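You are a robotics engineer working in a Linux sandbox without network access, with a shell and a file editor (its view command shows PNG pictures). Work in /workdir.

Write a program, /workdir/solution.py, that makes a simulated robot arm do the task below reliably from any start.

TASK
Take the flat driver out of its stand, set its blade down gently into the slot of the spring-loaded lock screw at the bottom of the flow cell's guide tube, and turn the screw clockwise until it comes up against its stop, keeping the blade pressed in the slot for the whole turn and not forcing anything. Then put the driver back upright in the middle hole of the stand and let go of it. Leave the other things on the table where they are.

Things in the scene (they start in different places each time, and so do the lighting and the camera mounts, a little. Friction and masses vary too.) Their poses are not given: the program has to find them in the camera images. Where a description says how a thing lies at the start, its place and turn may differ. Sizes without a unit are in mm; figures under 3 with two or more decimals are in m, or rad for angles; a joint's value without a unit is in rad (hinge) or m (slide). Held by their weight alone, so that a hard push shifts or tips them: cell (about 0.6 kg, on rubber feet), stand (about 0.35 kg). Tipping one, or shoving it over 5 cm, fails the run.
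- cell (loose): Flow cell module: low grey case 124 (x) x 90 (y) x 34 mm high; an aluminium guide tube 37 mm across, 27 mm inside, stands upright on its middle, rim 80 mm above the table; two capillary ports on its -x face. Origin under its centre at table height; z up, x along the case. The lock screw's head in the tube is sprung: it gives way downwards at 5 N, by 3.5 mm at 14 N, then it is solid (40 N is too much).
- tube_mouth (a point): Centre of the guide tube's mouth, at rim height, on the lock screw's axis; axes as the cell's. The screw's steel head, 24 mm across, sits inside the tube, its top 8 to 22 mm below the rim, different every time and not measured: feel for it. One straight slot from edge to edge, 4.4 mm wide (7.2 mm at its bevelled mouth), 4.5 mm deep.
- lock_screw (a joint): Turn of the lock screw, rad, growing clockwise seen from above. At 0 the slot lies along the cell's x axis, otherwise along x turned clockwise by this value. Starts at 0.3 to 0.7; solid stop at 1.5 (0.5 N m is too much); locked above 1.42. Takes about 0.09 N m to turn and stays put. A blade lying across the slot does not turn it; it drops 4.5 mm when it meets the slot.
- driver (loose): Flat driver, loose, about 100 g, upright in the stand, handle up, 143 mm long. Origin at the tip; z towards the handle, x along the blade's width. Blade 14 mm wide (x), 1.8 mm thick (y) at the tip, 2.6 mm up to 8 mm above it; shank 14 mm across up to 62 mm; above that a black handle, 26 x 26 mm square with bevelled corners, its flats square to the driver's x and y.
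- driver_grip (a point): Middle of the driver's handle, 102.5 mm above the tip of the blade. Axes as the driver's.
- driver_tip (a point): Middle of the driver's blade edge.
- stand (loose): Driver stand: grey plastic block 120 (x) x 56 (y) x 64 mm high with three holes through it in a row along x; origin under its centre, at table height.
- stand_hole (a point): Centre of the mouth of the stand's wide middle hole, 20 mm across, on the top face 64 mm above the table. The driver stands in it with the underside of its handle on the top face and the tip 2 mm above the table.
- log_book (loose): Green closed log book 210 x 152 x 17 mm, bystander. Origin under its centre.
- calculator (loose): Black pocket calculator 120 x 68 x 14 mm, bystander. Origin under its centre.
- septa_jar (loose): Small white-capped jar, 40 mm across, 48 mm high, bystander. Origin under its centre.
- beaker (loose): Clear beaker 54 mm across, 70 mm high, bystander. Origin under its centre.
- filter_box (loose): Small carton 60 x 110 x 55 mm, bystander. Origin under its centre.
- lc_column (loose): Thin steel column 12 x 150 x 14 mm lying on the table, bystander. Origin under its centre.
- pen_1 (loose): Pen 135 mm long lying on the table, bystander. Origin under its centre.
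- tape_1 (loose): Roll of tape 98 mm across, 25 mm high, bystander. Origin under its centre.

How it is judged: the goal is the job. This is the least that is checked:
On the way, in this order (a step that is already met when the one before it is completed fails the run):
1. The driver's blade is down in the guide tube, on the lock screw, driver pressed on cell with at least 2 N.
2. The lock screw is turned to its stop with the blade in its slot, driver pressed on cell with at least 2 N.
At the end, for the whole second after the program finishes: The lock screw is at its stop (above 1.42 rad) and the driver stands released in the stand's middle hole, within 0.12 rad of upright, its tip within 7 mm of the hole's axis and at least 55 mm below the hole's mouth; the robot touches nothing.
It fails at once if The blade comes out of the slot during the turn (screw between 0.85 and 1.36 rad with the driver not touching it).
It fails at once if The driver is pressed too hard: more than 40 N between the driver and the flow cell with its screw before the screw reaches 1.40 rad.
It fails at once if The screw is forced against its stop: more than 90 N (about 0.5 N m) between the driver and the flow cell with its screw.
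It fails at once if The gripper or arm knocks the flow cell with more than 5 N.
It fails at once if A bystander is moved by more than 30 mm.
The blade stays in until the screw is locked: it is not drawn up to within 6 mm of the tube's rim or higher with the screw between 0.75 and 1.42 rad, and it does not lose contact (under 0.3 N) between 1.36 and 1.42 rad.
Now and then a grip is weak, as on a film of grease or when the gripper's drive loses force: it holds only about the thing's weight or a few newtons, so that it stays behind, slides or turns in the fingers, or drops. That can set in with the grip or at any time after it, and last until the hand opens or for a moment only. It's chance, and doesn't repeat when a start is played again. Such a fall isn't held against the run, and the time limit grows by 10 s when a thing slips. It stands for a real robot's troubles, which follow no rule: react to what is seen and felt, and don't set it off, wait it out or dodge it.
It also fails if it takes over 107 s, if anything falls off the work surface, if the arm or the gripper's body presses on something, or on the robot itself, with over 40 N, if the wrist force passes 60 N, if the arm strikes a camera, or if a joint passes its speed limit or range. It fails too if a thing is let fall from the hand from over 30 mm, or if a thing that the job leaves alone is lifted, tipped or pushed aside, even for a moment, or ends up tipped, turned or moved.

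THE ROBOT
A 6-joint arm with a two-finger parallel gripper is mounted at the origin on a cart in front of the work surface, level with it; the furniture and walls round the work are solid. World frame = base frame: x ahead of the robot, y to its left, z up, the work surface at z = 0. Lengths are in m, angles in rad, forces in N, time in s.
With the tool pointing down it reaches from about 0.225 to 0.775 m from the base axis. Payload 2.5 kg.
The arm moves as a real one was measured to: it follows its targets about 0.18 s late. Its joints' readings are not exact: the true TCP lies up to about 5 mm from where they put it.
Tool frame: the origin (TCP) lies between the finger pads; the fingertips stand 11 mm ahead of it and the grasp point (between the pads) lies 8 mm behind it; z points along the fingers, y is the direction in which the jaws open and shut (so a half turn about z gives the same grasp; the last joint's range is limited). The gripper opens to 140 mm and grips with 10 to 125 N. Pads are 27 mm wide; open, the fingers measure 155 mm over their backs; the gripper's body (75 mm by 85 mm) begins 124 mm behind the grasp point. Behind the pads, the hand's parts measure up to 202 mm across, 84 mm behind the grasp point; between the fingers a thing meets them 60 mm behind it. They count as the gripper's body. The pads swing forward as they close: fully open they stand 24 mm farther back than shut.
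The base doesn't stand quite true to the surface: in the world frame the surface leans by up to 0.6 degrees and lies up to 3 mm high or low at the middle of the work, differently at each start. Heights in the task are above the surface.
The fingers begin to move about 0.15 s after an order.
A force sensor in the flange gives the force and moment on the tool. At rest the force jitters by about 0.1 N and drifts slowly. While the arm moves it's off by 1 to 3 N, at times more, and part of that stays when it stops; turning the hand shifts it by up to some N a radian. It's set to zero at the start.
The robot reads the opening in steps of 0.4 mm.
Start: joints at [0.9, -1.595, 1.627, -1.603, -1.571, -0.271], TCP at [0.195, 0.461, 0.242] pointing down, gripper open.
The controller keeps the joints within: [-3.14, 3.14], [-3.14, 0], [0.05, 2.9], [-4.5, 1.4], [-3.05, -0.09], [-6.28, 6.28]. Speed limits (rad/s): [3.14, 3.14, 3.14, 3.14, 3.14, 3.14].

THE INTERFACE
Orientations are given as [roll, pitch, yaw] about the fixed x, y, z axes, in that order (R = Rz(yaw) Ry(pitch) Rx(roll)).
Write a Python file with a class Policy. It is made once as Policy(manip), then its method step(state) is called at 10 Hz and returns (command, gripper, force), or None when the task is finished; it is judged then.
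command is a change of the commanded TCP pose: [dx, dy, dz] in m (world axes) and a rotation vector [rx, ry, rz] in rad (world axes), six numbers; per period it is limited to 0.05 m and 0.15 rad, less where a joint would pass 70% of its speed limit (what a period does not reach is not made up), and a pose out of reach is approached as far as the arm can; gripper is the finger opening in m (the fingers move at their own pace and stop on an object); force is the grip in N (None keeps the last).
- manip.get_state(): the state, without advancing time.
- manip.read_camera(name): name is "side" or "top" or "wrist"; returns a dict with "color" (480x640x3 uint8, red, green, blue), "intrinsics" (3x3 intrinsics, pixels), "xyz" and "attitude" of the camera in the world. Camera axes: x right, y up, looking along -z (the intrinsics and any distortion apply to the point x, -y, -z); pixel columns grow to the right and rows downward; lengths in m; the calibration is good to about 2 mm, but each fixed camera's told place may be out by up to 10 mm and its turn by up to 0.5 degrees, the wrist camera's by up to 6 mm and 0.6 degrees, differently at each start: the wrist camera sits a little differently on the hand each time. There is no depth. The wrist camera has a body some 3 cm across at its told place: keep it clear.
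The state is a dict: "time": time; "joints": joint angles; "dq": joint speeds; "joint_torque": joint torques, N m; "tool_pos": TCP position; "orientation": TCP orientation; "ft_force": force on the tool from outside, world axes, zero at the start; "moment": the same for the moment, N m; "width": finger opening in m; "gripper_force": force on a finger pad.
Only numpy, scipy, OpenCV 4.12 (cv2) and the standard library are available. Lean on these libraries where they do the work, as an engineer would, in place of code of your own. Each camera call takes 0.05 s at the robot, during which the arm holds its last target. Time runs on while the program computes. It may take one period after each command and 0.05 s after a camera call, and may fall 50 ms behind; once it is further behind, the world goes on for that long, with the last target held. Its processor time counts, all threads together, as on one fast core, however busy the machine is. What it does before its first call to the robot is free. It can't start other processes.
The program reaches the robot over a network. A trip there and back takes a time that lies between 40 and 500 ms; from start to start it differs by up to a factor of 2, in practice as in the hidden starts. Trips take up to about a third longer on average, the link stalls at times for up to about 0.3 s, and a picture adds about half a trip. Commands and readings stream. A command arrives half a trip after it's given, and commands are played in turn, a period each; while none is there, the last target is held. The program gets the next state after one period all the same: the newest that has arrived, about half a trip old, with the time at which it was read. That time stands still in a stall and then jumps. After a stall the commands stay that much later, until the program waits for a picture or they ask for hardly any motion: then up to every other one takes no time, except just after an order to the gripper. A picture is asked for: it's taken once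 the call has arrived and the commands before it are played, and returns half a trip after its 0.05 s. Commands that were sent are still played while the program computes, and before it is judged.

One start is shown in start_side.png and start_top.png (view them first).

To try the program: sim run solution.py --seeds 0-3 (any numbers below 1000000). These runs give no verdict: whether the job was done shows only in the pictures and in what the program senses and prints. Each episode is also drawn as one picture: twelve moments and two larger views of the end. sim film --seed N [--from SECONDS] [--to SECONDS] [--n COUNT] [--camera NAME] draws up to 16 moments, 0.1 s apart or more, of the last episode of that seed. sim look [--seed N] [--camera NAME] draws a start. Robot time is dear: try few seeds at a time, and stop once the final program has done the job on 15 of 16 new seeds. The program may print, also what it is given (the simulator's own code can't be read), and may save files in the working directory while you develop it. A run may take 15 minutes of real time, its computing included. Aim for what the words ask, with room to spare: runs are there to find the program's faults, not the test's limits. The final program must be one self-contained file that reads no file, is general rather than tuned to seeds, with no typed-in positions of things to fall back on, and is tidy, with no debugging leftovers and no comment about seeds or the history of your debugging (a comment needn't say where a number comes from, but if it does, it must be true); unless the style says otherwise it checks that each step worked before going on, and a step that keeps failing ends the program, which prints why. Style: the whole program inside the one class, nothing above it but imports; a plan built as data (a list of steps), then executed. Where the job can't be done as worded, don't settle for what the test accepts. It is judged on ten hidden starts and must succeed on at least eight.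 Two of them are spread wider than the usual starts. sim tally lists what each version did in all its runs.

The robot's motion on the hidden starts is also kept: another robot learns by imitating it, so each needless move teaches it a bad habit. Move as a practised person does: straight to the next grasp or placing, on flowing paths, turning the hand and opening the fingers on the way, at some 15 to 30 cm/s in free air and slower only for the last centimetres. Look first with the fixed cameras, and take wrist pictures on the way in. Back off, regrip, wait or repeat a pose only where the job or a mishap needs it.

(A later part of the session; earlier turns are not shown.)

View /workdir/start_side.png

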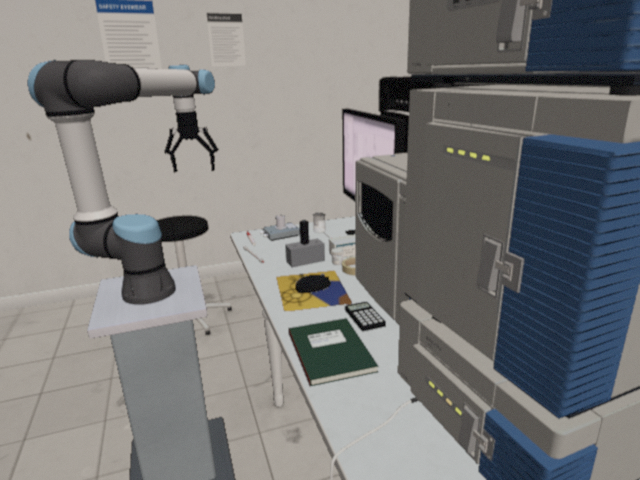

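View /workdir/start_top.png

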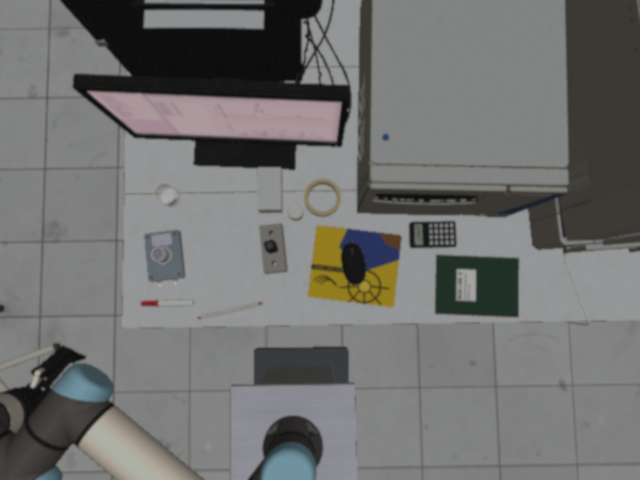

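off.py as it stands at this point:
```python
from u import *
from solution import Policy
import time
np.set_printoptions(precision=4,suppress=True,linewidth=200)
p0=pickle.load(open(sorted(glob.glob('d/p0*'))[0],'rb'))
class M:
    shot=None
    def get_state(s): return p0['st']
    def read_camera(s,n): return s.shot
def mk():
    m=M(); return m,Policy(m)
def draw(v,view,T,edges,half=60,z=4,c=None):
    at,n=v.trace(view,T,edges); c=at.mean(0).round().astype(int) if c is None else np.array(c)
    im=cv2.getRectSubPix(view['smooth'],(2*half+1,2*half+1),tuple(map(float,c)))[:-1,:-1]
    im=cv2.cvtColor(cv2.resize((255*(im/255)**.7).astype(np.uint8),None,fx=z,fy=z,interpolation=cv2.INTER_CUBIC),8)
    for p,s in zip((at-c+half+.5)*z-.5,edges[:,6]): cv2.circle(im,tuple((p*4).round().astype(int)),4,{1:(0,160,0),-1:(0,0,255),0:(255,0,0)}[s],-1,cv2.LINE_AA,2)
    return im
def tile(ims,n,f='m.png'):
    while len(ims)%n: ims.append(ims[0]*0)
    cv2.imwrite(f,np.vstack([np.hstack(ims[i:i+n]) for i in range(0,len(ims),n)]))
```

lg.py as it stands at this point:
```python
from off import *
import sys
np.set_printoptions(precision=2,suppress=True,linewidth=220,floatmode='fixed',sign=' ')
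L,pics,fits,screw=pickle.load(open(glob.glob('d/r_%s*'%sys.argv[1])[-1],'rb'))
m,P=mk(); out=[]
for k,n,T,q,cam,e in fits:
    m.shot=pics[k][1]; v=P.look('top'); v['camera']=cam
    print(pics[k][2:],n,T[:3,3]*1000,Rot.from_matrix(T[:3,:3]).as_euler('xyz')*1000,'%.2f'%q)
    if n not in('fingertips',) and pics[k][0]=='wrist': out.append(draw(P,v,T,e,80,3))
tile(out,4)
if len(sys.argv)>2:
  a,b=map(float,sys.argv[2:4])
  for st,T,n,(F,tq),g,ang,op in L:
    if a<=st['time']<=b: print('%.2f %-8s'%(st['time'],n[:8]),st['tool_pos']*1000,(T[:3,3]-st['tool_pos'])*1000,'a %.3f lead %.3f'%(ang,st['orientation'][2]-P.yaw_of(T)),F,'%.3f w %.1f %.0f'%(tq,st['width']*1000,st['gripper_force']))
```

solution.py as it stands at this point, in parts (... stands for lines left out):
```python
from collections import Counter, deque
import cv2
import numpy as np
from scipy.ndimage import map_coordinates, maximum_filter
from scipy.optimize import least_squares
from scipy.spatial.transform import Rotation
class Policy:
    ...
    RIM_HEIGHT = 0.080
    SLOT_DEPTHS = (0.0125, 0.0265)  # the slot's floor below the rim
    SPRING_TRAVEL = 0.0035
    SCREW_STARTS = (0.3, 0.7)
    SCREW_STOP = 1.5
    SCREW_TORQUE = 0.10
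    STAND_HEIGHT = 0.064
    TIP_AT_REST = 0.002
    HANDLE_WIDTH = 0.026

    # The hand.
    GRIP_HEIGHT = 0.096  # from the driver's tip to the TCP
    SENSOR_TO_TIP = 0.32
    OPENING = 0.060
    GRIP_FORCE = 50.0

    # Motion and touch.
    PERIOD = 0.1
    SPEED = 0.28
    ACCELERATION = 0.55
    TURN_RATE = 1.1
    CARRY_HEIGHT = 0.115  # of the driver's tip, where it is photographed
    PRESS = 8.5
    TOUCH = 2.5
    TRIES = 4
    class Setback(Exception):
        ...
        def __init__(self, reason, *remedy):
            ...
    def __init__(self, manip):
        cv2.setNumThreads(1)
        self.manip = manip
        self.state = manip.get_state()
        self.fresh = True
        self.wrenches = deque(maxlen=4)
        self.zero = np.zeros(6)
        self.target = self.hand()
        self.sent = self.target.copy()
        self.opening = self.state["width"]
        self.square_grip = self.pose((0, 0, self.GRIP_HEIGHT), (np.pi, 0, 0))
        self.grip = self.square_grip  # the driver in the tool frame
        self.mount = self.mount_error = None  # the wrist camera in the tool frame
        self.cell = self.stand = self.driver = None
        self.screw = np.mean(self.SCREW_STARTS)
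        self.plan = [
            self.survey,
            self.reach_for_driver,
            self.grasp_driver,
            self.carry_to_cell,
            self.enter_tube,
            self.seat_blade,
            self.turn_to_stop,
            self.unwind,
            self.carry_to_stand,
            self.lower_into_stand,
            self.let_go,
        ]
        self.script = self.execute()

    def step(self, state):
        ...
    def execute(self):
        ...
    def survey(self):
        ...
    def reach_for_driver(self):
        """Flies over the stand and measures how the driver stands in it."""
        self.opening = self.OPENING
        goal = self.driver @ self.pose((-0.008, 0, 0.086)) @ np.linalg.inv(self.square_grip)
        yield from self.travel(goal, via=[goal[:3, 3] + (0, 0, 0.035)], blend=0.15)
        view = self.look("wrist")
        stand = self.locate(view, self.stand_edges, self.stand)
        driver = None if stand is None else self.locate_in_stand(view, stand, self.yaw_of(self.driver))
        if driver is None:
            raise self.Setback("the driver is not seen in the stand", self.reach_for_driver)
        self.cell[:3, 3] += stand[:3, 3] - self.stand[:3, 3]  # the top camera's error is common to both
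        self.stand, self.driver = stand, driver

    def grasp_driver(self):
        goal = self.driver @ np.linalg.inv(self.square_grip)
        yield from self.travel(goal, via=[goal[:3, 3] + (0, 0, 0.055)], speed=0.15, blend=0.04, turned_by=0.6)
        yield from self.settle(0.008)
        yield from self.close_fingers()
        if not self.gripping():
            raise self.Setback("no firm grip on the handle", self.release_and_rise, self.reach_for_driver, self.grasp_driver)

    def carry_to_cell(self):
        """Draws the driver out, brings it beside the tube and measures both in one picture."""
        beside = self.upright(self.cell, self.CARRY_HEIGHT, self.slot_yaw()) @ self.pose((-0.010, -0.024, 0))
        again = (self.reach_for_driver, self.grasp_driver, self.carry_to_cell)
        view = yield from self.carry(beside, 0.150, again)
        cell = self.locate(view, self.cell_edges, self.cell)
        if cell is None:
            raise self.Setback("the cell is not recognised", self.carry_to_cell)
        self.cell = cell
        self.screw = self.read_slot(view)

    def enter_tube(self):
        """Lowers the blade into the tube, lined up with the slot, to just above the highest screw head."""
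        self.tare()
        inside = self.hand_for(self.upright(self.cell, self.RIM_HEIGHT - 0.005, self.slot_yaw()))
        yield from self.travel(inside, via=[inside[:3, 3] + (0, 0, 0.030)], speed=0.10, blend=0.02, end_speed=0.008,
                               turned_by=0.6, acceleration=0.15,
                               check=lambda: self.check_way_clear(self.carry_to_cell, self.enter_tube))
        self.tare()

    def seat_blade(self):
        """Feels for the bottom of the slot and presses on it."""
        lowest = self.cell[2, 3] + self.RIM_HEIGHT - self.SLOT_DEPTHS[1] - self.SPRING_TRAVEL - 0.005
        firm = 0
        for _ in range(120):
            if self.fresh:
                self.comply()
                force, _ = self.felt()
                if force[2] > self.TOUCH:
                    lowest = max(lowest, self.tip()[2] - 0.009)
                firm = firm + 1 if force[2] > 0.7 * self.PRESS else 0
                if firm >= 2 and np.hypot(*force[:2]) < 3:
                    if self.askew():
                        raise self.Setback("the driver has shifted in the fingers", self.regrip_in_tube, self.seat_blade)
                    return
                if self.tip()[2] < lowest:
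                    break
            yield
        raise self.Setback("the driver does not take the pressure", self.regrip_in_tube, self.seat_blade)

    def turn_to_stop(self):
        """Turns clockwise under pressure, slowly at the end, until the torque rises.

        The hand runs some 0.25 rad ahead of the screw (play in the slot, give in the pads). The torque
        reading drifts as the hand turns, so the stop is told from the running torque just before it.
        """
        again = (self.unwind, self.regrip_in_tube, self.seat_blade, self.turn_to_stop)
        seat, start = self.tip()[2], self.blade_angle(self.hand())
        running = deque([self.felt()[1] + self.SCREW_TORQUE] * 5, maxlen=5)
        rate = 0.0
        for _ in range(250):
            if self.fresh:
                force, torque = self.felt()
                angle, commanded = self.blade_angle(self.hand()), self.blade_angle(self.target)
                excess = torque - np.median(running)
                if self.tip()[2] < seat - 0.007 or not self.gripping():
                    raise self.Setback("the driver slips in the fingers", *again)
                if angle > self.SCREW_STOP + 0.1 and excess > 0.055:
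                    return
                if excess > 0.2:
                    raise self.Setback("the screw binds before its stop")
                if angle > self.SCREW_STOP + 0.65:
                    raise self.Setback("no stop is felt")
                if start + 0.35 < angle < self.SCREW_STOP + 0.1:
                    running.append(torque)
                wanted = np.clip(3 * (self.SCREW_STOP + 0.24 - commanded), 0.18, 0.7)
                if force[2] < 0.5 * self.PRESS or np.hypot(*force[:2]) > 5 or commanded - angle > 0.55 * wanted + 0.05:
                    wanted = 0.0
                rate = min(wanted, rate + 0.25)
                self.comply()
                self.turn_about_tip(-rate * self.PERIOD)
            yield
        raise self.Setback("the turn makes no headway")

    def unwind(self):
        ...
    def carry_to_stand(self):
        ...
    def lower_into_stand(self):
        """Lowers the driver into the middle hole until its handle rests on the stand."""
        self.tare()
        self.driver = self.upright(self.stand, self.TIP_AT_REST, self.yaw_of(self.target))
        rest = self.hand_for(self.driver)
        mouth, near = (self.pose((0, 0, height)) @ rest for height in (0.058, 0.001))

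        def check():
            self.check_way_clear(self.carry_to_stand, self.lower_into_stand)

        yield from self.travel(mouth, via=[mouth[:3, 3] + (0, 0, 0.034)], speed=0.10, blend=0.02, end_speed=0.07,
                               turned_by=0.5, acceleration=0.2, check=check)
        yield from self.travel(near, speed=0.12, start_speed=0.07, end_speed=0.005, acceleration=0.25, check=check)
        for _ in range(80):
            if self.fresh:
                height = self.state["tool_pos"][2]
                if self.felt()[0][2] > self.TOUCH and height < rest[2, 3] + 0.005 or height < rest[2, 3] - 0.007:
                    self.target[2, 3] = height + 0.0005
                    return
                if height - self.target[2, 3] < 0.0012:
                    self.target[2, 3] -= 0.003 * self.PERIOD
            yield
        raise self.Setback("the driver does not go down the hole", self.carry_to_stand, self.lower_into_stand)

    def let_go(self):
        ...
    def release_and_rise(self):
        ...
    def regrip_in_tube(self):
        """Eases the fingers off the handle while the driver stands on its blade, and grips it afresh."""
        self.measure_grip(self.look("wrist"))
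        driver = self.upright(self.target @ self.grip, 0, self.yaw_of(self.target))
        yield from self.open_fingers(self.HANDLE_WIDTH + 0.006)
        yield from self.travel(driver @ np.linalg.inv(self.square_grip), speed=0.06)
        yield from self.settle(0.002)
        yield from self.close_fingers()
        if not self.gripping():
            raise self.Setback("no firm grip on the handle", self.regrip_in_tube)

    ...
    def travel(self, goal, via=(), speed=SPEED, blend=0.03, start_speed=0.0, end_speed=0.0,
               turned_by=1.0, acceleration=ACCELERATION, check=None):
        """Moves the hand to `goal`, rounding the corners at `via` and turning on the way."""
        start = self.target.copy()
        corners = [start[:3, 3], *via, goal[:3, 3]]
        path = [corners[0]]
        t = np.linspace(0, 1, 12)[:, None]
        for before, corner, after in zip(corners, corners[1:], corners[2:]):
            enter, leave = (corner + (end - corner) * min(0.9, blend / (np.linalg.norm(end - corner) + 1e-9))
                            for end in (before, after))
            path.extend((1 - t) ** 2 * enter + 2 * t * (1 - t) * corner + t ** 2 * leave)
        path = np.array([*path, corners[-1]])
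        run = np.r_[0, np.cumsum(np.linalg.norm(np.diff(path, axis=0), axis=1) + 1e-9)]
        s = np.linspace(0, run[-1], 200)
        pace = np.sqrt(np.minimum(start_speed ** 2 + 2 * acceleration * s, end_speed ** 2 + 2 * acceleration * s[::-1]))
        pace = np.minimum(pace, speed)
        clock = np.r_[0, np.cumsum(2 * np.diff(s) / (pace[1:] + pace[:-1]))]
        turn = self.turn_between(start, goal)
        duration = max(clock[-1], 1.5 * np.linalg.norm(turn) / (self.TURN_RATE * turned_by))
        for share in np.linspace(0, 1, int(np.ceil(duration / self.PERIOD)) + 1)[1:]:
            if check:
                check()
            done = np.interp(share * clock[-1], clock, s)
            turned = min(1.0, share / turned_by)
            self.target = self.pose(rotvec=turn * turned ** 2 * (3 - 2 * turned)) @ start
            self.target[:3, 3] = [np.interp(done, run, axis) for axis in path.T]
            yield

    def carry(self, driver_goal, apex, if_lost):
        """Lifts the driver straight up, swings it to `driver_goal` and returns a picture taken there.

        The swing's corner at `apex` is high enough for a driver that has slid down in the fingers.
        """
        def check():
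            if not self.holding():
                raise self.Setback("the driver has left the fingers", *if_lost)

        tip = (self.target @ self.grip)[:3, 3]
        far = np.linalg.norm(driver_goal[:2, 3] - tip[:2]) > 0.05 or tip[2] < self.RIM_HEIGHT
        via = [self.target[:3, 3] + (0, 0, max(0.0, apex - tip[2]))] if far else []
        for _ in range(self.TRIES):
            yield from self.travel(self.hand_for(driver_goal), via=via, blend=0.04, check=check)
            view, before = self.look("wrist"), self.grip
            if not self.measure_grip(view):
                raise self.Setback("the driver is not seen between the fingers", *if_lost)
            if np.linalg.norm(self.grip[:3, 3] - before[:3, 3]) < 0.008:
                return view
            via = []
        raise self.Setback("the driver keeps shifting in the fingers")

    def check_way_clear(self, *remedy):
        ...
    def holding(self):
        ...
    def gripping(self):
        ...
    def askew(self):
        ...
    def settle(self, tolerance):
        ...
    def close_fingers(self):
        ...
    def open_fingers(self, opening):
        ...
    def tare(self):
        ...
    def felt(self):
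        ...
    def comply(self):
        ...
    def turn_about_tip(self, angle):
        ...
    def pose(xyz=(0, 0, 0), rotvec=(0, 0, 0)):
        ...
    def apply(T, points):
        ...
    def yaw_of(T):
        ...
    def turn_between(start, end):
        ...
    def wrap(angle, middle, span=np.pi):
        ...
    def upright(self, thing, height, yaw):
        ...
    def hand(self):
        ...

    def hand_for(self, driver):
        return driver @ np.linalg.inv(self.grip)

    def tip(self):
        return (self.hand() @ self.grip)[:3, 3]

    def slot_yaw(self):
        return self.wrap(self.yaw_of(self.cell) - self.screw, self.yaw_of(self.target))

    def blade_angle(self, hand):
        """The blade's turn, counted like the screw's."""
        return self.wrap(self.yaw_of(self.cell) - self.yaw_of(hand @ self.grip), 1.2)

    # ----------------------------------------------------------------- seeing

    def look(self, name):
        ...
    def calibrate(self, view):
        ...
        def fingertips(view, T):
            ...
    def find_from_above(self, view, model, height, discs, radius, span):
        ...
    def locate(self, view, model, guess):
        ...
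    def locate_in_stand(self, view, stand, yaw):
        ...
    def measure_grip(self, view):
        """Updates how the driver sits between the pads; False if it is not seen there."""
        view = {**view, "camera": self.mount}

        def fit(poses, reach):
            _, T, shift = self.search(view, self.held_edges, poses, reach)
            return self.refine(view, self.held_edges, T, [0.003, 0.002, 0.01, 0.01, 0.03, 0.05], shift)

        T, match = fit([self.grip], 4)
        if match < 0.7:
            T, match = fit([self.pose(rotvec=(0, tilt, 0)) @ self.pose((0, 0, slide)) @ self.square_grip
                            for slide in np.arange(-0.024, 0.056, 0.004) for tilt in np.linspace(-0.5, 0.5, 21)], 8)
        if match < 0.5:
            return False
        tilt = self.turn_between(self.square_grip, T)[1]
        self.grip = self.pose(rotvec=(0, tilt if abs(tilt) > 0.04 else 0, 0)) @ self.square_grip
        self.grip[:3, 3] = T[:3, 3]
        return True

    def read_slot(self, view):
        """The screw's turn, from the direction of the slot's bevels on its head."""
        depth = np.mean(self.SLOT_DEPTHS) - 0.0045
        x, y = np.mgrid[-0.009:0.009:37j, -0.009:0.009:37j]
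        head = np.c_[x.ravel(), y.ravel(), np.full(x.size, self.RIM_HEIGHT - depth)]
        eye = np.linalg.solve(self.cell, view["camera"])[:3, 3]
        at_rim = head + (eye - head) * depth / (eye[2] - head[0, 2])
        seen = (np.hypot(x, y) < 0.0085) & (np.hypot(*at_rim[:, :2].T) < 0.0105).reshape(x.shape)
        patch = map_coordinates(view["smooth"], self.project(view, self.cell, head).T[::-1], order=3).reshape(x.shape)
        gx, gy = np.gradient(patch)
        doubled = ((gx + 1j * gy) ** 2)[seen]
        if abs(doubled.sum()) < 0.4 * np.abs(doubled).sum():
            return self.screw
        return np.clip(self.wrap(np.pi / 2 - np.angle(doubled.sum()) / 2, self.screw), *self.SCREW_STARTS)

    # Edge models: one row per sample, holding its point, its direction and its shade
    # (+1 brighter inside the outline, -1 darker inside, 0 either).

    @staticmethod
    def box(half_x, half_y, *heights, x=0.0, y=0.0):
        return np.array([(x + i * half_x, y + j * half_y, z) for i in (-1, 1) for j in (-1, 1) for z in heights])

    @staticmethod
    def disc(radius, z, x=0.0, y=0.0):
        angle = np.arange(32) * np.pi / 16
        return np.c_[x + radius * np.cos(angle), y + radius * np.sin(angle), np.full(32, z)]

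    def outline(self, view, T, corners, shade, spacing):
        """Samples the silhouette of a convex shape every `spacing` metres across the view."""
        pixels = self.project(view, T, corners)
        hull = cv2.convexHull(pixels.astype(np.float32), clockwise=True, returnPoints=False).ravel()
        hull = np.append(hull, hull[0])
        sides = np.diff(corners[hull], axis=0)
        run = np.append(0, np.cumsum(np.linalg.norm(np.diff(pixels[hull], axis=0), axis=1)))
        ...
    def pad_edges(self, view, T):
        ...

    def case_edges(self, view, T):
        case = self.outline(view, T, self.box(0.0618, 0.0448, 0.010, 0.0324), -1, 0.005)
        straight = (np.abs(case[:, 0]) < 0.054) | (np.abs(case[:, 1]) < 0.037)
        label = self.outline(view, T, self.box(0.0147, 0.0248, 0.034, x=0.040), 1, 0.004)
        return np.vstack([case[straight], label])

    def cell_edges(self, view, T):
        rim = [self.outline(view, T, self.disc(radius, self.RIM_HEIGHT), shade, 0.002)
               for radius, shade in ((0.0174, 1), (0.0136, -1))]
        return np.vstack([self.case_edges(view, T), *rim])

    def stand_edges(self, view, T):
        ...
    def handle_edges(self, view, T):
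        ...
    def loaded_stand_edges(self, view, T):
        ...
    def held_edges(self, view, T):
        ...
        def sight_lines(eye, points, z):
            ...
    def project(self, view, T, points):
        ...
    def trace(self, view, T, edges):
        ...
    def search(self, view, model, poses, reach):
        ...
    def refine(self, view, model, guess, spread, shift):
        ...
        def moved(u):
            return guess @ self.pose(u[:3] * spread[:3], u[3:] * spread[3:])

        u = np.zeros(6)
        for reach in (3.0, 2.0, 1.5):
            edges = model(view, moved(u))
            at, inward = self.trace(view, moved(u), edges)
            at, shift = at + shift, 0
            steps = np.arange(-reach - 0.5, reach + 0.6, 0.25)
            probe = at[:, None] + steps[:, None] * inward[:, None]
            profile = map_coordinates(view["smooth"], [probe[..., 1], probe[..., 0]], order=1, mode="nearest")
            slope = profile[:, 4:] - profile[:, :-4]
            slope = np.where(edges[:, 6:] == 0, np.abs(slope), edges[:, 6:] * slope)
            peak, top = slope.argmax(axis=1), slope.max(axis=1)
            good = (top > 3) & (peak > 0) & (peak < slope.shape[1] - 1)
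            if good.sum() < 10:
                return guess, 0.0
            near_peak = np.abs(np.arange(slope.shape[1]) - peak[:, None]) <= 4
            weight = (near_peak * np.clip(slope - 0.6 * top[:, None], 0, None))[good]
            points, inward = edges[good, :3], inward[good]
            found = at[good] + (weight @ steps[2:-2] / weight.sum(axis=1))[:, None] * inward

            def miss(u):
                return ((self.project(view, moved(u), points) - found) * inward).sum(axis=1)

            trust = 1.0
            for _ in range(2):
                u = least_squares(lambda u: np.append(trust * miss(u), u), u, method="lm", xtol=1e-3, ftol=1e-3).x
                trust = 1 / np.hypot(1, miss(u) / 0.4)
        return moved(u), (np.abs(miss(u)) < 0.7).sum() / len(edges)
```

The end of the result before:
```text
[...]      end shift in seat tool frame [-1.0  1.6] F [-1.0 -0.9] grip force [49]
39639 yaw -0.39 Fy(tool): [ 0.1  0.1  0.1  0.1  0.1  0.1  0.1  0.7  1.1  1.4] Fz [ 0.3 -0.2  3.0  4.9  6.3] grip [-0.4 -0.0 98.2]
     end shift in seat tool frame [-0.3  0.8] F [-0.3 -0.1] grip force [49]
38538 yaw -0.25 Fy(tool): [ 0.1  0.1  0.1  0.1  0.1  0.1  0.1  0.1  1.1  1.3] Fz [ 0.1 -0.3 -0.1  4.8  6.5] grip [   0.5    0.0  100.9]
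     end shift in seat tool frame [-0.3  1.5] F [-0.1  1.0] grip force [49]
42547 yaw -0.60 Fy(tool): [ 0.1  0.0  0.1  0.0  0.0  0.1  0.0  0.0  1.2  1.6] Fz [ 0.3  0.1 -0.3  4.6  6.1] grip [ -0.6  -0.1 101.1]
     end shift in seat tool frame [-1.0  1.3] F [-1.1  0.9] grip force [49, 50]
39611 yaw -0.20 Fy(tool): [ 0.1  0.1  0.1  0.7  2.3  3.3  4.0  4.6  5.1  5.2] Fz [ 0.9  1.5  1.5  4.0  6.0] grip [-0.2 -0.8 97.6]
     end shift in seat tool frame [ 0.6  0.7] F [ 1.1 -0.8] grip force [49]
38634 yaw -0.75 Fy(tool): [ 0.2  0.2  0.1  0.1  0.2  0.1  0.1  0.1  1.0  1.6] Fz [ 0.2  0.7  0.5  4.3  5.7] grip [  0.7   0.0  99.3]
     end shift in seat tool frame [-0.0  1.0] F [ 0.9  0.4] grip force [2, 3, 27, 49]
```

```bash
cd /workdir; cat > t9.py <<'E'
from off import *
import os,sys
np.set_printoptions(precision=2,suppress=True,linewidth=220,floatmode='fixed',sign=' ')
m,P=mk(); out=[]
for f in sorted(glob.glob('d/r_*'),key=os.path.getmtime)[-int(sys.argv[1]):]:
    L,pics,fits,screw=pickle.load(open(f,'rb'))
    m.shot=pics[1][1]; P.mount_error=None; P.calibrate(P.look('wrist'))
    k,_,C,*_=[x for x in fits if x[1]=='cell_edges'][-1]; T=[x[2] for x in fits if x[0]==k and x[1]=='held_edges'][-1]
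    m.shot=pics[k][1]; v=P.look('wrist'); H=v['camera']@np.linalg.inv(P.mount); R=H[:3,:3]
    i=next(i for i,l in enumerate(L) if l[2]=='unwind'); print(f[4:9],np.array([l[3][1] for l in L[i-14:i+12]]))
    tg=[l for l in L if l[2]=='carry_to_cell'][-1][1]; print('     remaining at picture (tool)',R.T@(tg[:3,3]-H[:3,3])*1000, 'roll',P.turn_between(P.square_grip,T)*1000,'tilt',R.T@np.cross([0,0,1],C[:3,2])*1000)
    e=P.held_edges(dict(v,camera=P.mount),T); HT=np.linalg.solve(C,H@T); e=np.c_[P.apply(HT,e[:,:3]),e[:,3:6]@HT[:3,:3].T,e[:,6]]
    im=draw(P,v,C,np.vstack([P.cell_edges(v,C),e]),40,6,(P.project(v,C,[[0,0,.07]])[0]/2+P.project(v,H@T,[[0,0,0]])[0]/2).round().astype(int)); cv2.putText(im,f[4:9],(5,20),0,.7,(0,0,255),2); out.append(im)
tile(out,4)
E
python3 t9.py 8
```

View /workdir/m.png

```text
41525 [ 0.03  0.04  0.04  0.02  0.00  0.01  0.01 -0.01 -0.01  0.01 -0.01  0.01  0.05  0.08  0.10  0.10  0.10  0.05  0.00 -0.04 -0.07 -0.08 -0.10 -0.09 -0.09 -0.09]
     remaining at picture (tool) [-7.85 -7.82  1.39] roll [ 6.14  4.03  7.45] tilt [-0.19 -2.05 -0.00]
40022 [ 0.08  0.09  0.08  0.07  0.08  0.08  0.07  0.06  0.05  0.07  0.07  0.09  0.11  0.13  0.16  0.16  0.16  0.13  0.06  0.04  0.01 -0.02 -0.03 -0.03 -0.03 -0.02]
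     remaining at picture (tool) [-8.47 -6.58  1.42] roll [ 2.72  9.08  3.72] tilt [-2.50 -0.86  0.00]
38598 [ 0.09  0.10  0.08  0.10  0.10  0.09  0.09  0.10  0.08  0.08  0.09  0.10  0.12  0.14  0.17  0.18  0.20  0.19  0.12  0.07  0.03  0.00 -0.01  0.00 -0.02 -0.01]
     remaining at picture (tool) [-4.92 -9.56  2.64] roll [-4.98  7.61 -1.28] tilt [-1.16 -0.68  0.00]
39639 [ 0.13  0.14  0.15  0.14  0.16  0.16  0.16  0.16  0.17  0.18  0.18  0.19  0.18  0.20  0.23  0.24  0.25  0.20  0.15  0.11  0.09  0.07  0.07  0.08  0.08  0.08]
     remaining at picture (tool) [ -1.62 -10.02   1.34] roll [ 2.75  6.27  0.97] tilt [-0.44 -1.86 -0.00]
38538 [ 0.12  0.12  0.13  0.11  0.11  0.11  0.11  0.11  0.11  0.11  0.12  0.12  0.13  0.15  0.18  0.19  0.21  0.21  0.16  0.09  0.06  0.05  0.02  0.02  0.02  0.02]
     remaining at picture (tool) [ 4.89 -9.64  1.66] roll [  6.73  21.87   5.62] tilt [ 0.97 -0.43 -0.00]
42547 [ 0.05  0.04  0.04  0.04  0.05  0.04  0.04  0.04  0.03  0.05  0.03  0.04  0.05  0.08  0.11  0.13  0.15  0.12  0.06  0.01 -0.02 -0.05 -0.05 -0.07 -0.06 -0.06]
     remaining at picture (tool) [-3.04 -9.76  1.70] roll [ 3.81 12.81 -8.27] tilt [-0.62 -1.91 -0.00]
39611 [ 0.09  0.10  0.11  0.10  0.08  0.07  0.07  0.09  0.08  0.10  0.07  0.12  0.11  0.15  0.17  0.19  0.20  0.20  0.14  0.06  0.04  0.01 -0.02 -0.01 -0.02 -0.01]
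     remaining at picture (tool) [-4.92 -8.76  2.13] roll [ 9.45  1.96  3.56] tilt [ 2.06 -2.14 -0.00]
38634 [ 0.13  0.13  0.12  0.12  0.13  0.16  0.11  0.13  0.13  0.11  0.12  0.13  0.16  0.17  0.21  0.22  0.21  0.18  0.13  0.10  0.08  0.05  0.03  0.04  0.05  0.05]
     remaining at picture (tool) [-6.14 -7.93  1.39] roll [ 5.16 13.01 -2.84] tilt [ 0.42 -0.85 -0.00]
```

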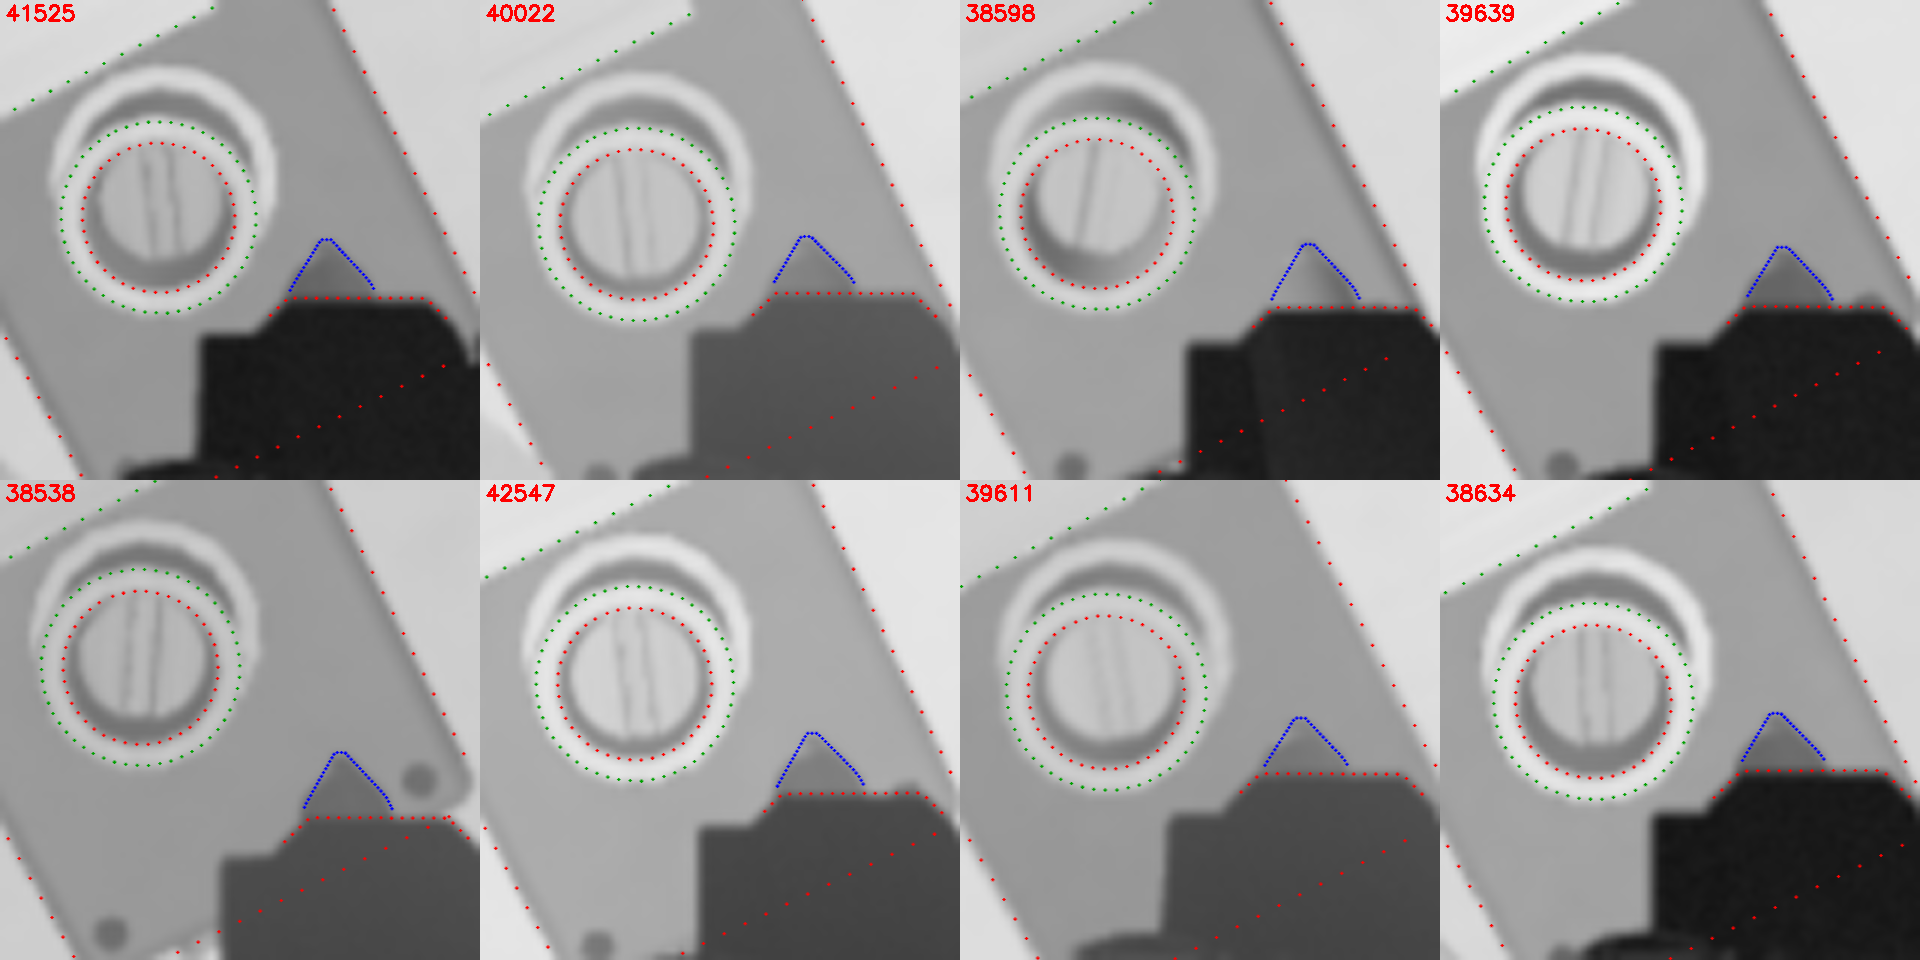

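```bash
cd /workdir; cat > t10.py <<'E'
from off import *
import os,sys
from scipy.ndimage import map_coordinates
m,P=mk(); rows=[]; o=P.refine; RR=[]
def rf(*a):
    r=o(*a); RR.append(r); return r
P.refine=rf
for f in sorted(glob.glob('d/r_*')+glob.glob('old/r_*'),key=os.path.getmtime):
    L,pics,fits,screw=pickle.load(open(f,'rb'))
    T=[l for l in L if l[2]=='turn_to_stop']
    if not T or any(p[3]=='regrip_in_tube' for p in pics): continue
    m.shot=pics[1][1]; P.mount_error=None; P.calibrate(P.look('wrist'))
    k,_,C,*_=[x for x in fits if x[1]=='cell_edges'][-1]
    m.shot=pics[k][1]; v=P.look('wrist'); P.grip=P.square_grip; P.measure_grip(v); G=P.grip; roll=P.turn_between(P.square_grip,RR[-1][0])[0]
    nc=len(P.case_edges(v,C)); rim=lambda v,T:P.cell_edges(v,T)[len(P.case_edges(v,T)):]
    Cr,q=P.refine(v,rim,C,[.003,.003,1e-5,1e-5,1e-5,1e-5],0)
    res=[]
    for S in (P.apply(C,(0,0,.075)),P.apply(Cr,(0,0,.08))):
        e=[]
        for l in T:
            if screw+.25<l[5]<screw+.5:
                P.state=l[0]; H=P.hand(); n=H[:2,1]; e.append(((H@G)[:2,3]-S[:2])@n*1000+l[3][0][:2]@n/3.5)
        res.append(np.mean(e))
    P.state=p0['st']; rows.append(res+[G[1,3]*1000,roll*1000]); print(f[-15:-10],np.round(rows[-1],2))
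rows=np.array(rows); print(rows.mean(0),rows.std(0)); print(np.corrcoef(rows.T).round(2))
E
python3 t10.py
```

```text
42550 [0.33 0.36 0.16 0.87]
42482 [0.16 0.38 0.02 3.42]
40757 [ 0.52  0.73 -0.6   8.3 ]
40717 [-0.03  0.04 -0.25  4.03]
41525 [ 0.41  0.55 -0.42  6.15]
40022 [0.82 1.16 0.09 2.71]
38598 [ 1.81  1.96  0.6  -4.98]
39639 [ 0.71  0.93 -0.04  2.76]
38538 [0.9  0.83 0.03 6.76]
42547 [ 0.57  0.7  -0.1   3.81]
39611 [ 1.28  1.05 -0.83  9.46]
38634 [0.49 0.48 0.02 5.17]
[ 0.6644  0.7631 -0.1095  4.0383] [0.4783 0.4722 0.3598 3.6034]
[[ 1.    0.95  0.25 -0.32]
 [ 0.95  1.    0.36 -0.45]
 [ 0.25  0.36  1.   -0.89]
 [-0.32 -0.45 -0.89  1.  ]]
```

```bash
cd /workdir; cp solution.py s0.py; for W in 10 20 35; do python3 - <<E
s=open('s0.py').read()
s=s.replace('''            trust = 1.0
''','''            trust = clarity = np.minimum(top[good] / $W, 1)
''').replace("trust = 1 / np.hypot","trust = clarity / np.hypot")
open('solution.py','w').write(s)
E
echo W $W; python3 t10.py | head -13; done
```

```text
W 10
42550 [0.33 0.35 0.16 0.87]
42482 [0.16 0.39 0.02 3.42]
40757 [ 0.52  0.74 -0.6   8.3 ]
40717 [-0.03  0.04 -0.25  4.03]
41525 [ 0.41  0.55 -0.42  6.15]
40022 [0.82 1.16 0.09 2.67]
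38598 [ 1.9   2.05  0.69 -5.74]
39639 [ 0.71  0.93 -0.04  2.76]
38538 [0.9  0.82 0.03 6.9 ]
42547 [ 0.56  0.69 -0.11  3.76]
39611 [ 1.31  1.08 -0.81  9.26]
38634 [0.49 0.47 0.02 5.17]
[ 0.6732  0.7727 -0.1007  3.9624] [0.4988 0.4942 0.3708 3.752 ]
W 20
42550 [0.27 0.29 0.1  1.28]
42482 [0.17 0.4  0.03 3.36]
40757 [ 0.51  0.74 -0.6   8.42]
40717 [-0.02  0.06 -0.23  4.18]
41525 [ 0.39  0.54 -0.44  6.35]
40022 [0.86 1.2  0.13 2.35]
38598 [ 1.75  1.89  0.55 -4.38]
39639 [ 0.7   0.94 -0.06  2.84]
38538 [ 0.85  0.78 -0.02  5.64]
42547 [ 0.49  0.62 -0.18  4.42]
39611 [ 1.41  1.21 -0.7   8.21]
38634 [0.5  0.48 0.03 5.3 ]
[ 0.6569  0.7618 -0.117   3.9981] [0.4855 0.4731 0.3287 3.2859]
W 35
42550 [0.25 0.29 0.07 1.53]
42482 [ 0.14  0.4  -0.    3.22]
40757 [ 0.68  0.91 -0.44  6.93]
40717 [-0.04  0.05 -0.26  4.31]
41525 [ 0.49  0.65 -0.34  5.51]
40022 [0.81 1.17 0.08 1.81]
38598 [ 1.66  1.82  0.46 -3.39]
39639 [ 0.64  0.87 -0.11  3.02]
38538 [ 0.86  0.83 -0.01  4.19]
42547 [ 0.51  0.64 -0.17  3.83]
39611 [ 1.54  1.3  -0.57  6.4 ]
38634 [0.54 0.52 0.07 4.97]
[ 0.6732  0.7865 -0.101   3.5289] [0.4874 0.4618 0.2647 2.6177]
```

```bash
cd /workdir; cp s0.py solution.py; python3 - <<'E'
s=open('solution.py').read()
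def rep(a,b,new):
    global s
    i=s.index(a); j=s.index(b,i); s=s[:i]+new+s[j:]
def sub(a,b,n=1):
    global s
    assert s.count(a)==n,(a,s.count(a)); s=s.replace(a,b)
sub('''    GRIP_FORCE = 50.0
''','''    GRIP_FORCE = 50.0
    AIM_TRIM = -0.0006  # across the blade: the mean gap between the slot as seen and as felt
''')
sub('''        yield from self.travel(goal, via=[goal[:3, 3] + (0, 0, 0.035)], blend=0.15)
''','''        yield from self.travel(goal, via=[goal[:3, 3] + (0, 0, 0.035)] if self.far_from(goal) else [], blend=0.15)
''')
rep('        beside = self.upright','        cell = self.locate','''        yaw = self.slot_yaw(self.yaw_of(self.driver))
        beside = self.upright(self.cell, self.CARRY_HEIGHT, yaw) @ self.pose((-0.010, -0.024, 0))
        view = yield from self.carry(beside, 0.150, (self.reach_for_driver, self.grasp_driver, self.carry_to_cell))
''')
rep('        inside = self.hand_for','    def seat_blade','''        aim = self.upright(self.cell, self.RIM_HEIGHT - 0.005, self.slot_yaw(self.yaw_of(self.target)))
        inside = self.hand_for(aim @ self.pose((0, self.AIM_TRIM, 0)))
        arrived = yield from self.travel(inside, via=[inside[:3, 3] + (0, 0, 0.030)], speed=0.10, blend=0.02,
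                                         end_speed=0.008, turned_by=0.6, acceleration=0.15, until=self.blocked)
        if not arrived:
            self.target = self.hand()
            raise self.Setback("the blade has met something", self.carry_to_cell, self.enter_tube)
        self.tare()

''')
sub('''        again = (self.unwind, self.regrip_in_tube, self.seat_blade, self.turn_to_stop)
''','''        again = (self.seat_blade, self.turn_to_stop)
''')
sub('''"the driver slips in the fingers", *again)''','''"the driver slips in the fingers", self.unwind, self.regrip_in_tube, *again)''')
sub('''self.Setback("no stop is felt")''','''self.Setback("no stop is felt", self.unwind, self.carry_to_cell, self.enter_tube, *again)''')
rep('        mouth, near =','        for _ in range(80)','''        mouth, near = (self.pose((0, 0, height)) @ rest for height in (0.052, 0.0012))
        arrived = yield from self.travel(mouth, via=[mouth[:3, 3] + (0, 0, 0.040)], speed=0.10, blend=0.02,
                                         end_speed=0.08, turned_by=0.5, acceleration=0.2, until=self.blocked)
        if arrived:
            arrived = yield from self.travel(near, speed=0.12, start_speed=0.08, end_speed=0.005,
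                                             acceleration=0.25, until=self.blocked)
        if not arrived:
            self.target = self.hand()
            if self.tip()[2] < self.stand[2, 3] + self.STAND_HEIGHT - 0.010 and self.felt()[0][2] > self.TOUCH:
                return  # the driver had slid down in the fingers and is home early
            raise self.Setback("the blade has met something", self.carry_to_stand, self.lower_into_stand)
''')
sub('''        self.measure_grip(self.look("wrist"))
        driver =''','''        if not self.holding():
            raise self.Setback("the driver has left the fingers")
        self.measure_grip(self.look("wrist"))
        driver =''')
sub('''acceleration=ACCELERATION, check=None):
        """Moves the hand to `goal`, rounding the corners at `via` and turning on the way."""''','''acceleration=ACCELERATION, until=lambda: False):
        """Moves the hand to `goal`, rounding the corners at `via` and turning on the way.

        Returns False if `until` cut the move short.
        """''')
sub('''            if check:
                check()
''','''            if until():
                return False
''')
rep('''            yield

    def carry(self''','    def askew','''            yield
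        return True

    def carry(self, driver_goal, apex, if_lost):
        """Lifts the driver straight up, swings it to `driver_goal` and returns a picture taken there.

        The swing's corner, with the tip at `apex`, is high enough for a driver that has slid down in the fingers.
        """
        for _ in range(self.TRIES):
            goal, tip_height = self.hand_for(driver_goal), (self.target @ self.grip)[2, 3]
            swing = self.far_from(goal) or tip_height < self.RIM_HEIGHT + 0.010
            via = [self.target[:3, 3] + (0, 0, max(0.0, apex - tip_height))] if swing else []
            if not (yield from self.travel(goal, via=via, blend=0.04, until=lambda: not self.holding())):
                raise self.Setback("the driver has left the fingers", *if_lost)
            view, expected = self.look("wrist"), self.grip[:3, 3]
            if self.measure_grip(view) and np.linalg.norm(self.grip[:3, 3] - expected) < 0.010:
                return view
            yield
        raise self.Setback("the driver is not seen to sit still in the fingers")

    def far_from(self, goal):
        return np.linalg.norm(goal[:2, 3] - self.target[:2, 3]) > 0.06

    def blocked(self):
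        force, _ = self.felt()
        return force[2] > 6 or np.hypot(*force[:2]) > 3

    def holding(self):
        """Whether the handle is between the fingers, if only corner to corner."""
        return -0.005 < self.state["width"] - self.HANDLE_WIDTH < 0.007

    def gripping(self):
        """Whether the pads press firmly on the handle's flats."""
        return abs(self.state["width"] - self.HANDLE_WIDTH) < 0.003 and self.state["gripper_force"] > 0.5 * self.GRIP_FORCE

''')
rep('    def slot_yaw','    def blade_angle','''    def slot_yaw(self, near):
        return self.wrap(self.yaw_of(self.cell) - self.screw, near)

''')
sub("self.screw), *self.SCREW_STARTS)","self.screw), self.SCREW_STARTS[0], self.SCREW_STOP)")
open('solution.py','w').write(s)
E
cat > t11.py <<'E'
from off import *
import solution,inspect,textwrap
m,P=mk()
src=textwrap.dedent(inspect.getsource(Policy.read_slot)).replace("    if abs(doubled","    print('coh %.2f'%(abs(doubled.sum())/np.abs(doubled).sum()),end=' ')\n    if abs(doubled"); g=dict(vars(solution)); exec(src,g)
for f in glob.glob('d/r_*')+glob.glob('old/r_*'):
    L,pics,fits,screw=pickle.load(open(f,'rb')); k,_,C,q,cam,e=[x for x in fits if x[1]=='cell_edges'][-1]
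    m.shot=pics[k][1]; P.cell=C; print(f,'%.2f'%g['read_slot'](P,dict(P.look('top'),camera=cam)))
E
python3 t11.py
cat > inj.txt <<'E'

Logged = Policy
class Policy(Logged):
    once=True; late=True
    def grasp_driver(s):
        sq=s.square_grip
        if s.once: s.square_grip=s.pose(rotvec=(0,TILT,0))@s.pose((0,0,SLIDE))@sq
        yield from super().grasp_driver()
        s.square_grip=sq
    def measure_grip(s,view):
        if s.once: s.grip=s.square_grip; s.once=False
        r=super().measure_grip(view); print('grip',r,s.grip[:3,3].round(4),s.turn_between(s.square_grip,s.grip).round(3)); return r
    def gripping(s):
        if s.late and s.where()=='turn_to_stop' and s.blade_angle(s.hand())>LATE: s.late=False; return False
        return super().gripping()
E
mv d/r_* old
(cat solution.py wrap.txt inj.txt; echo "TILT,SLIDE,LATE=0.18,0.02,1.62") > dev1.py; (cat solution.py wrap.txt inj.txt; echo "TILT,SLIDE,LATE=-0.15,0.0,1.2") > dev2.py; sim run dev1.py --seeds 16; sim run dev2.py --seeds 17; python3 sm.py 2
```

```text
coh 0.94 d/r_38634_22924.pkl 0.46
coh 0.93 d/r_39611_22894.pkl 0.37
coh 0.96 d/r_38538_22891.pkl 0.57
coh 0.94 d/r_41525_22836.pkl 0.41
coh 0.92 d/r_42547_22893.pkl 0.39
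coh 0.97 d/r_40022_22838.pkl 0.40
coh 0.97 d/r_38598_22839.pkl 0.66
coh 0.99 d/r_39639_22839.pkl 0.65
coh 0.99 old/r_40123_22520.pkl 0.53
coh 0.92 old/r_40757_22573.pkl 0.68
coh 0.92 old/r_39158_22589.pkl 0.60
coh 0.95 old/r_42550_22250.pkl 0.46
coh 0.94 old/r_42482_22509.pkl 0.53
coh 0.96 old/r_40717_22584.pkl 0.49
coh 0.07 old/r_41938_22228.pkl 0.50
coh 0.99 old/r_40445_22534.pkl 0.51
seed 16: ran (26.64 s, 0.41 s of it while the program computed)
  peaks (forces smoothed over 0.04 s; joint_speed as a share of its limit): {'wrist_N': 8.79, 'joint_speed': 0.22}
  printed:
    grip True [ 2.15e-02 -1.00e-04  1.13e-01] [ 0.     0.188 -0.   ]
    10.6 s, seat_blade: the driver has shifted in the fingers
    grip True [ 0.0214 -0.      0.1132] [-0.     0.188 -0.   ]
    15.0 s, turn_to_stop: the driver slips in the fingers
    grip True [ 0.     -0.0002  0.0952] [0. 0. 0.]
    grip True [-0.0001 -0.0006  0.0937] [0. 0. 0.]
    The screw is at its stop and the driver is back in the stand.
    log 38810_23205 screw 0.65 loade:0.76 case_:0.96 finge:1.00 stand:0.79 handl:1.00 held_:0.21 held_:0.95 cell_:0.91 held_:0.93 held_:0.99 held_:0.95 stand:0.84 handl:1.00
seed 16 drawn, picture: /workdir/pics/film_22_16.png
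1 run
seed 17: ran (27.33 s, 0.28 s of it while the program computed)
  peaks (forces smoothed over 0.04 s; joint_speed as a share of its limit): {'wrist_N': 9.99, 'joint_speed': 0.36}
  printed:
    grip True [-0.0149  0.0003  0.0975] [ 0.    -0.149  0.   ]
    12.1 s, seat_blade: the driver has shifted in the fingers
    grip True [-0.0148  0.0003  0.0972] [-0.    -0.149 -0.   ]
    15.4 s, turn_to_stop: the driver slips in the fingers
    grip True [-0.0003 -0.0005  0.0939] [0. 0. 0.]
    grip True [ 0.0003 -0.0004  0.0937] [0. 0. 0.]
    The screw is at its stop and the driver is back in the stand.
    log 40794_23289 screw 0.64 loade:0.71 case_:0.90 finge:1.00 stand:0.85 handl:0.94 held_:0.13 held_:1.00 cell_:0.75 held_:1.00 held_:0.95 held_:1.00 stand:0.79 handl:0.91
seed 17 drawn, picture: /workdir/pics/film_23_17.png
1 run
38810 screw 0.65 Fz 7.1..9.5 lat 2.9 amax 1.75 tq peak 0.13 run 0.02 depth 20.5 shift [-1.0  0.7 -3.1] place 7.4 held [ 1.9  0.9 92.2] [ 21.5  -0.1 113.0] [ 21.4  -0.0 113.2] [ 0.0 -0.2 95.2] [-0.1 -0.6 93.7] relyaw -0.30 end [-1.1  0.4]
      grasp z 118.0 contact z 94.0 stand z [0.1, -0.5] cell z -0.1
40794 screw 0.64 Fz 7.9..9.7 lat 2.0 amax 1.77 tq peak 0.12 run 0.09 depth 28.8 shift [ 0.2  0.3 -0.6] place 11.4 held [ 1.1  2.1 93.4] [-14.9   0.3  97.5] [-14.8   0.3  97.2] [-0.3 -0.5 93.9] [ 0.3 -0.4 93.7] relyaw -0.14 end [-0.6 -0.7]
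      grasp z 98.9 contact z 93.9 stand z [0.9, -0.7] cell z 0.8
```

```bash
cd /workdir; python3 lg.py 38810 14.5 21 | grep ' w ' | awk '{print $1,$2,$(NF-3)}' | tr '\n' ';'; sim film --seed 16 --from 4 --to 19 --n 16 --camera wrist
```

View /workdir/pics/film_22_16.png

```text
14.59 turn_to_ 0.120;14.69 turn_to_ 0.116;14.79 turn_to_ 0.118;14.89 turn_to_ 0.121;14.99 unwind 0.111;15.09 unwind 0.112;15.18 unwind 0.107;15.29 regrip_i 0.091;15.68 regrip_i 0.016;15.78 regrip_i 0.006;15.88 regrip_i 0.016;15.98 regrip_i 0.034;16.08 regrip_i 0.040;16.18 regrip_i 0.025;16.28 regrip_i 0.023;16.38 regrip_i 0.026;16.48 seat_bla 0.029;16.58 seat_bla 0.024;16.68 seat_bla 0.013;16.78 seat_bla 0.016;16.88 seat_bla 0.024;16.98 seat_bla 0.020;17.07 seat_bla 0.009;17.18 turn_to_ 0.009;17.28 turn_to_ 0.022;17.38 turn_to_ 0.004;17.48 turn_to_ 0.020;17.57 turn_to_ 0.036;17.68 turn_to_ 0.030;17.78 turn_to_ 0.065;17.88 turn_to_ 0.091;17.98 turn_to_ 0.115;18.08 turn_to_ 0.120;18.18 turn_to_ 0.123;18.28 turn_to_ 0.131;18.38 turn_to_ 0.139;18.48 unwind 0.167;18.58 unwind 0.200;18.68 unwind 0.196;18.78 carry_to 0.197;18.88 carry_to 0.126;18.98 carry_to 0.064;19.08 carry_to 0.048;19.18 carry_to 0.033;19.28 carry_to 0.019;19.38 carry_to 0.008;19.48 carry_to 0.025;19.58 carry_to 0.009;19.68 carry_to 0.017;19.78 carry_to -0.006;19.88 carry_to 0.020;19.98 carry_to 0.006;20.07 carry_to 0.018;20.18 carry_to 0.020;20.28 carry_to 0.008;20.38 lower_in 0.003;20.77 lower_in -0.007;20.87 lower_in 0.016;20.98 lower_in -0.002;picture: /workdir/pics/part_0_16.png
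```

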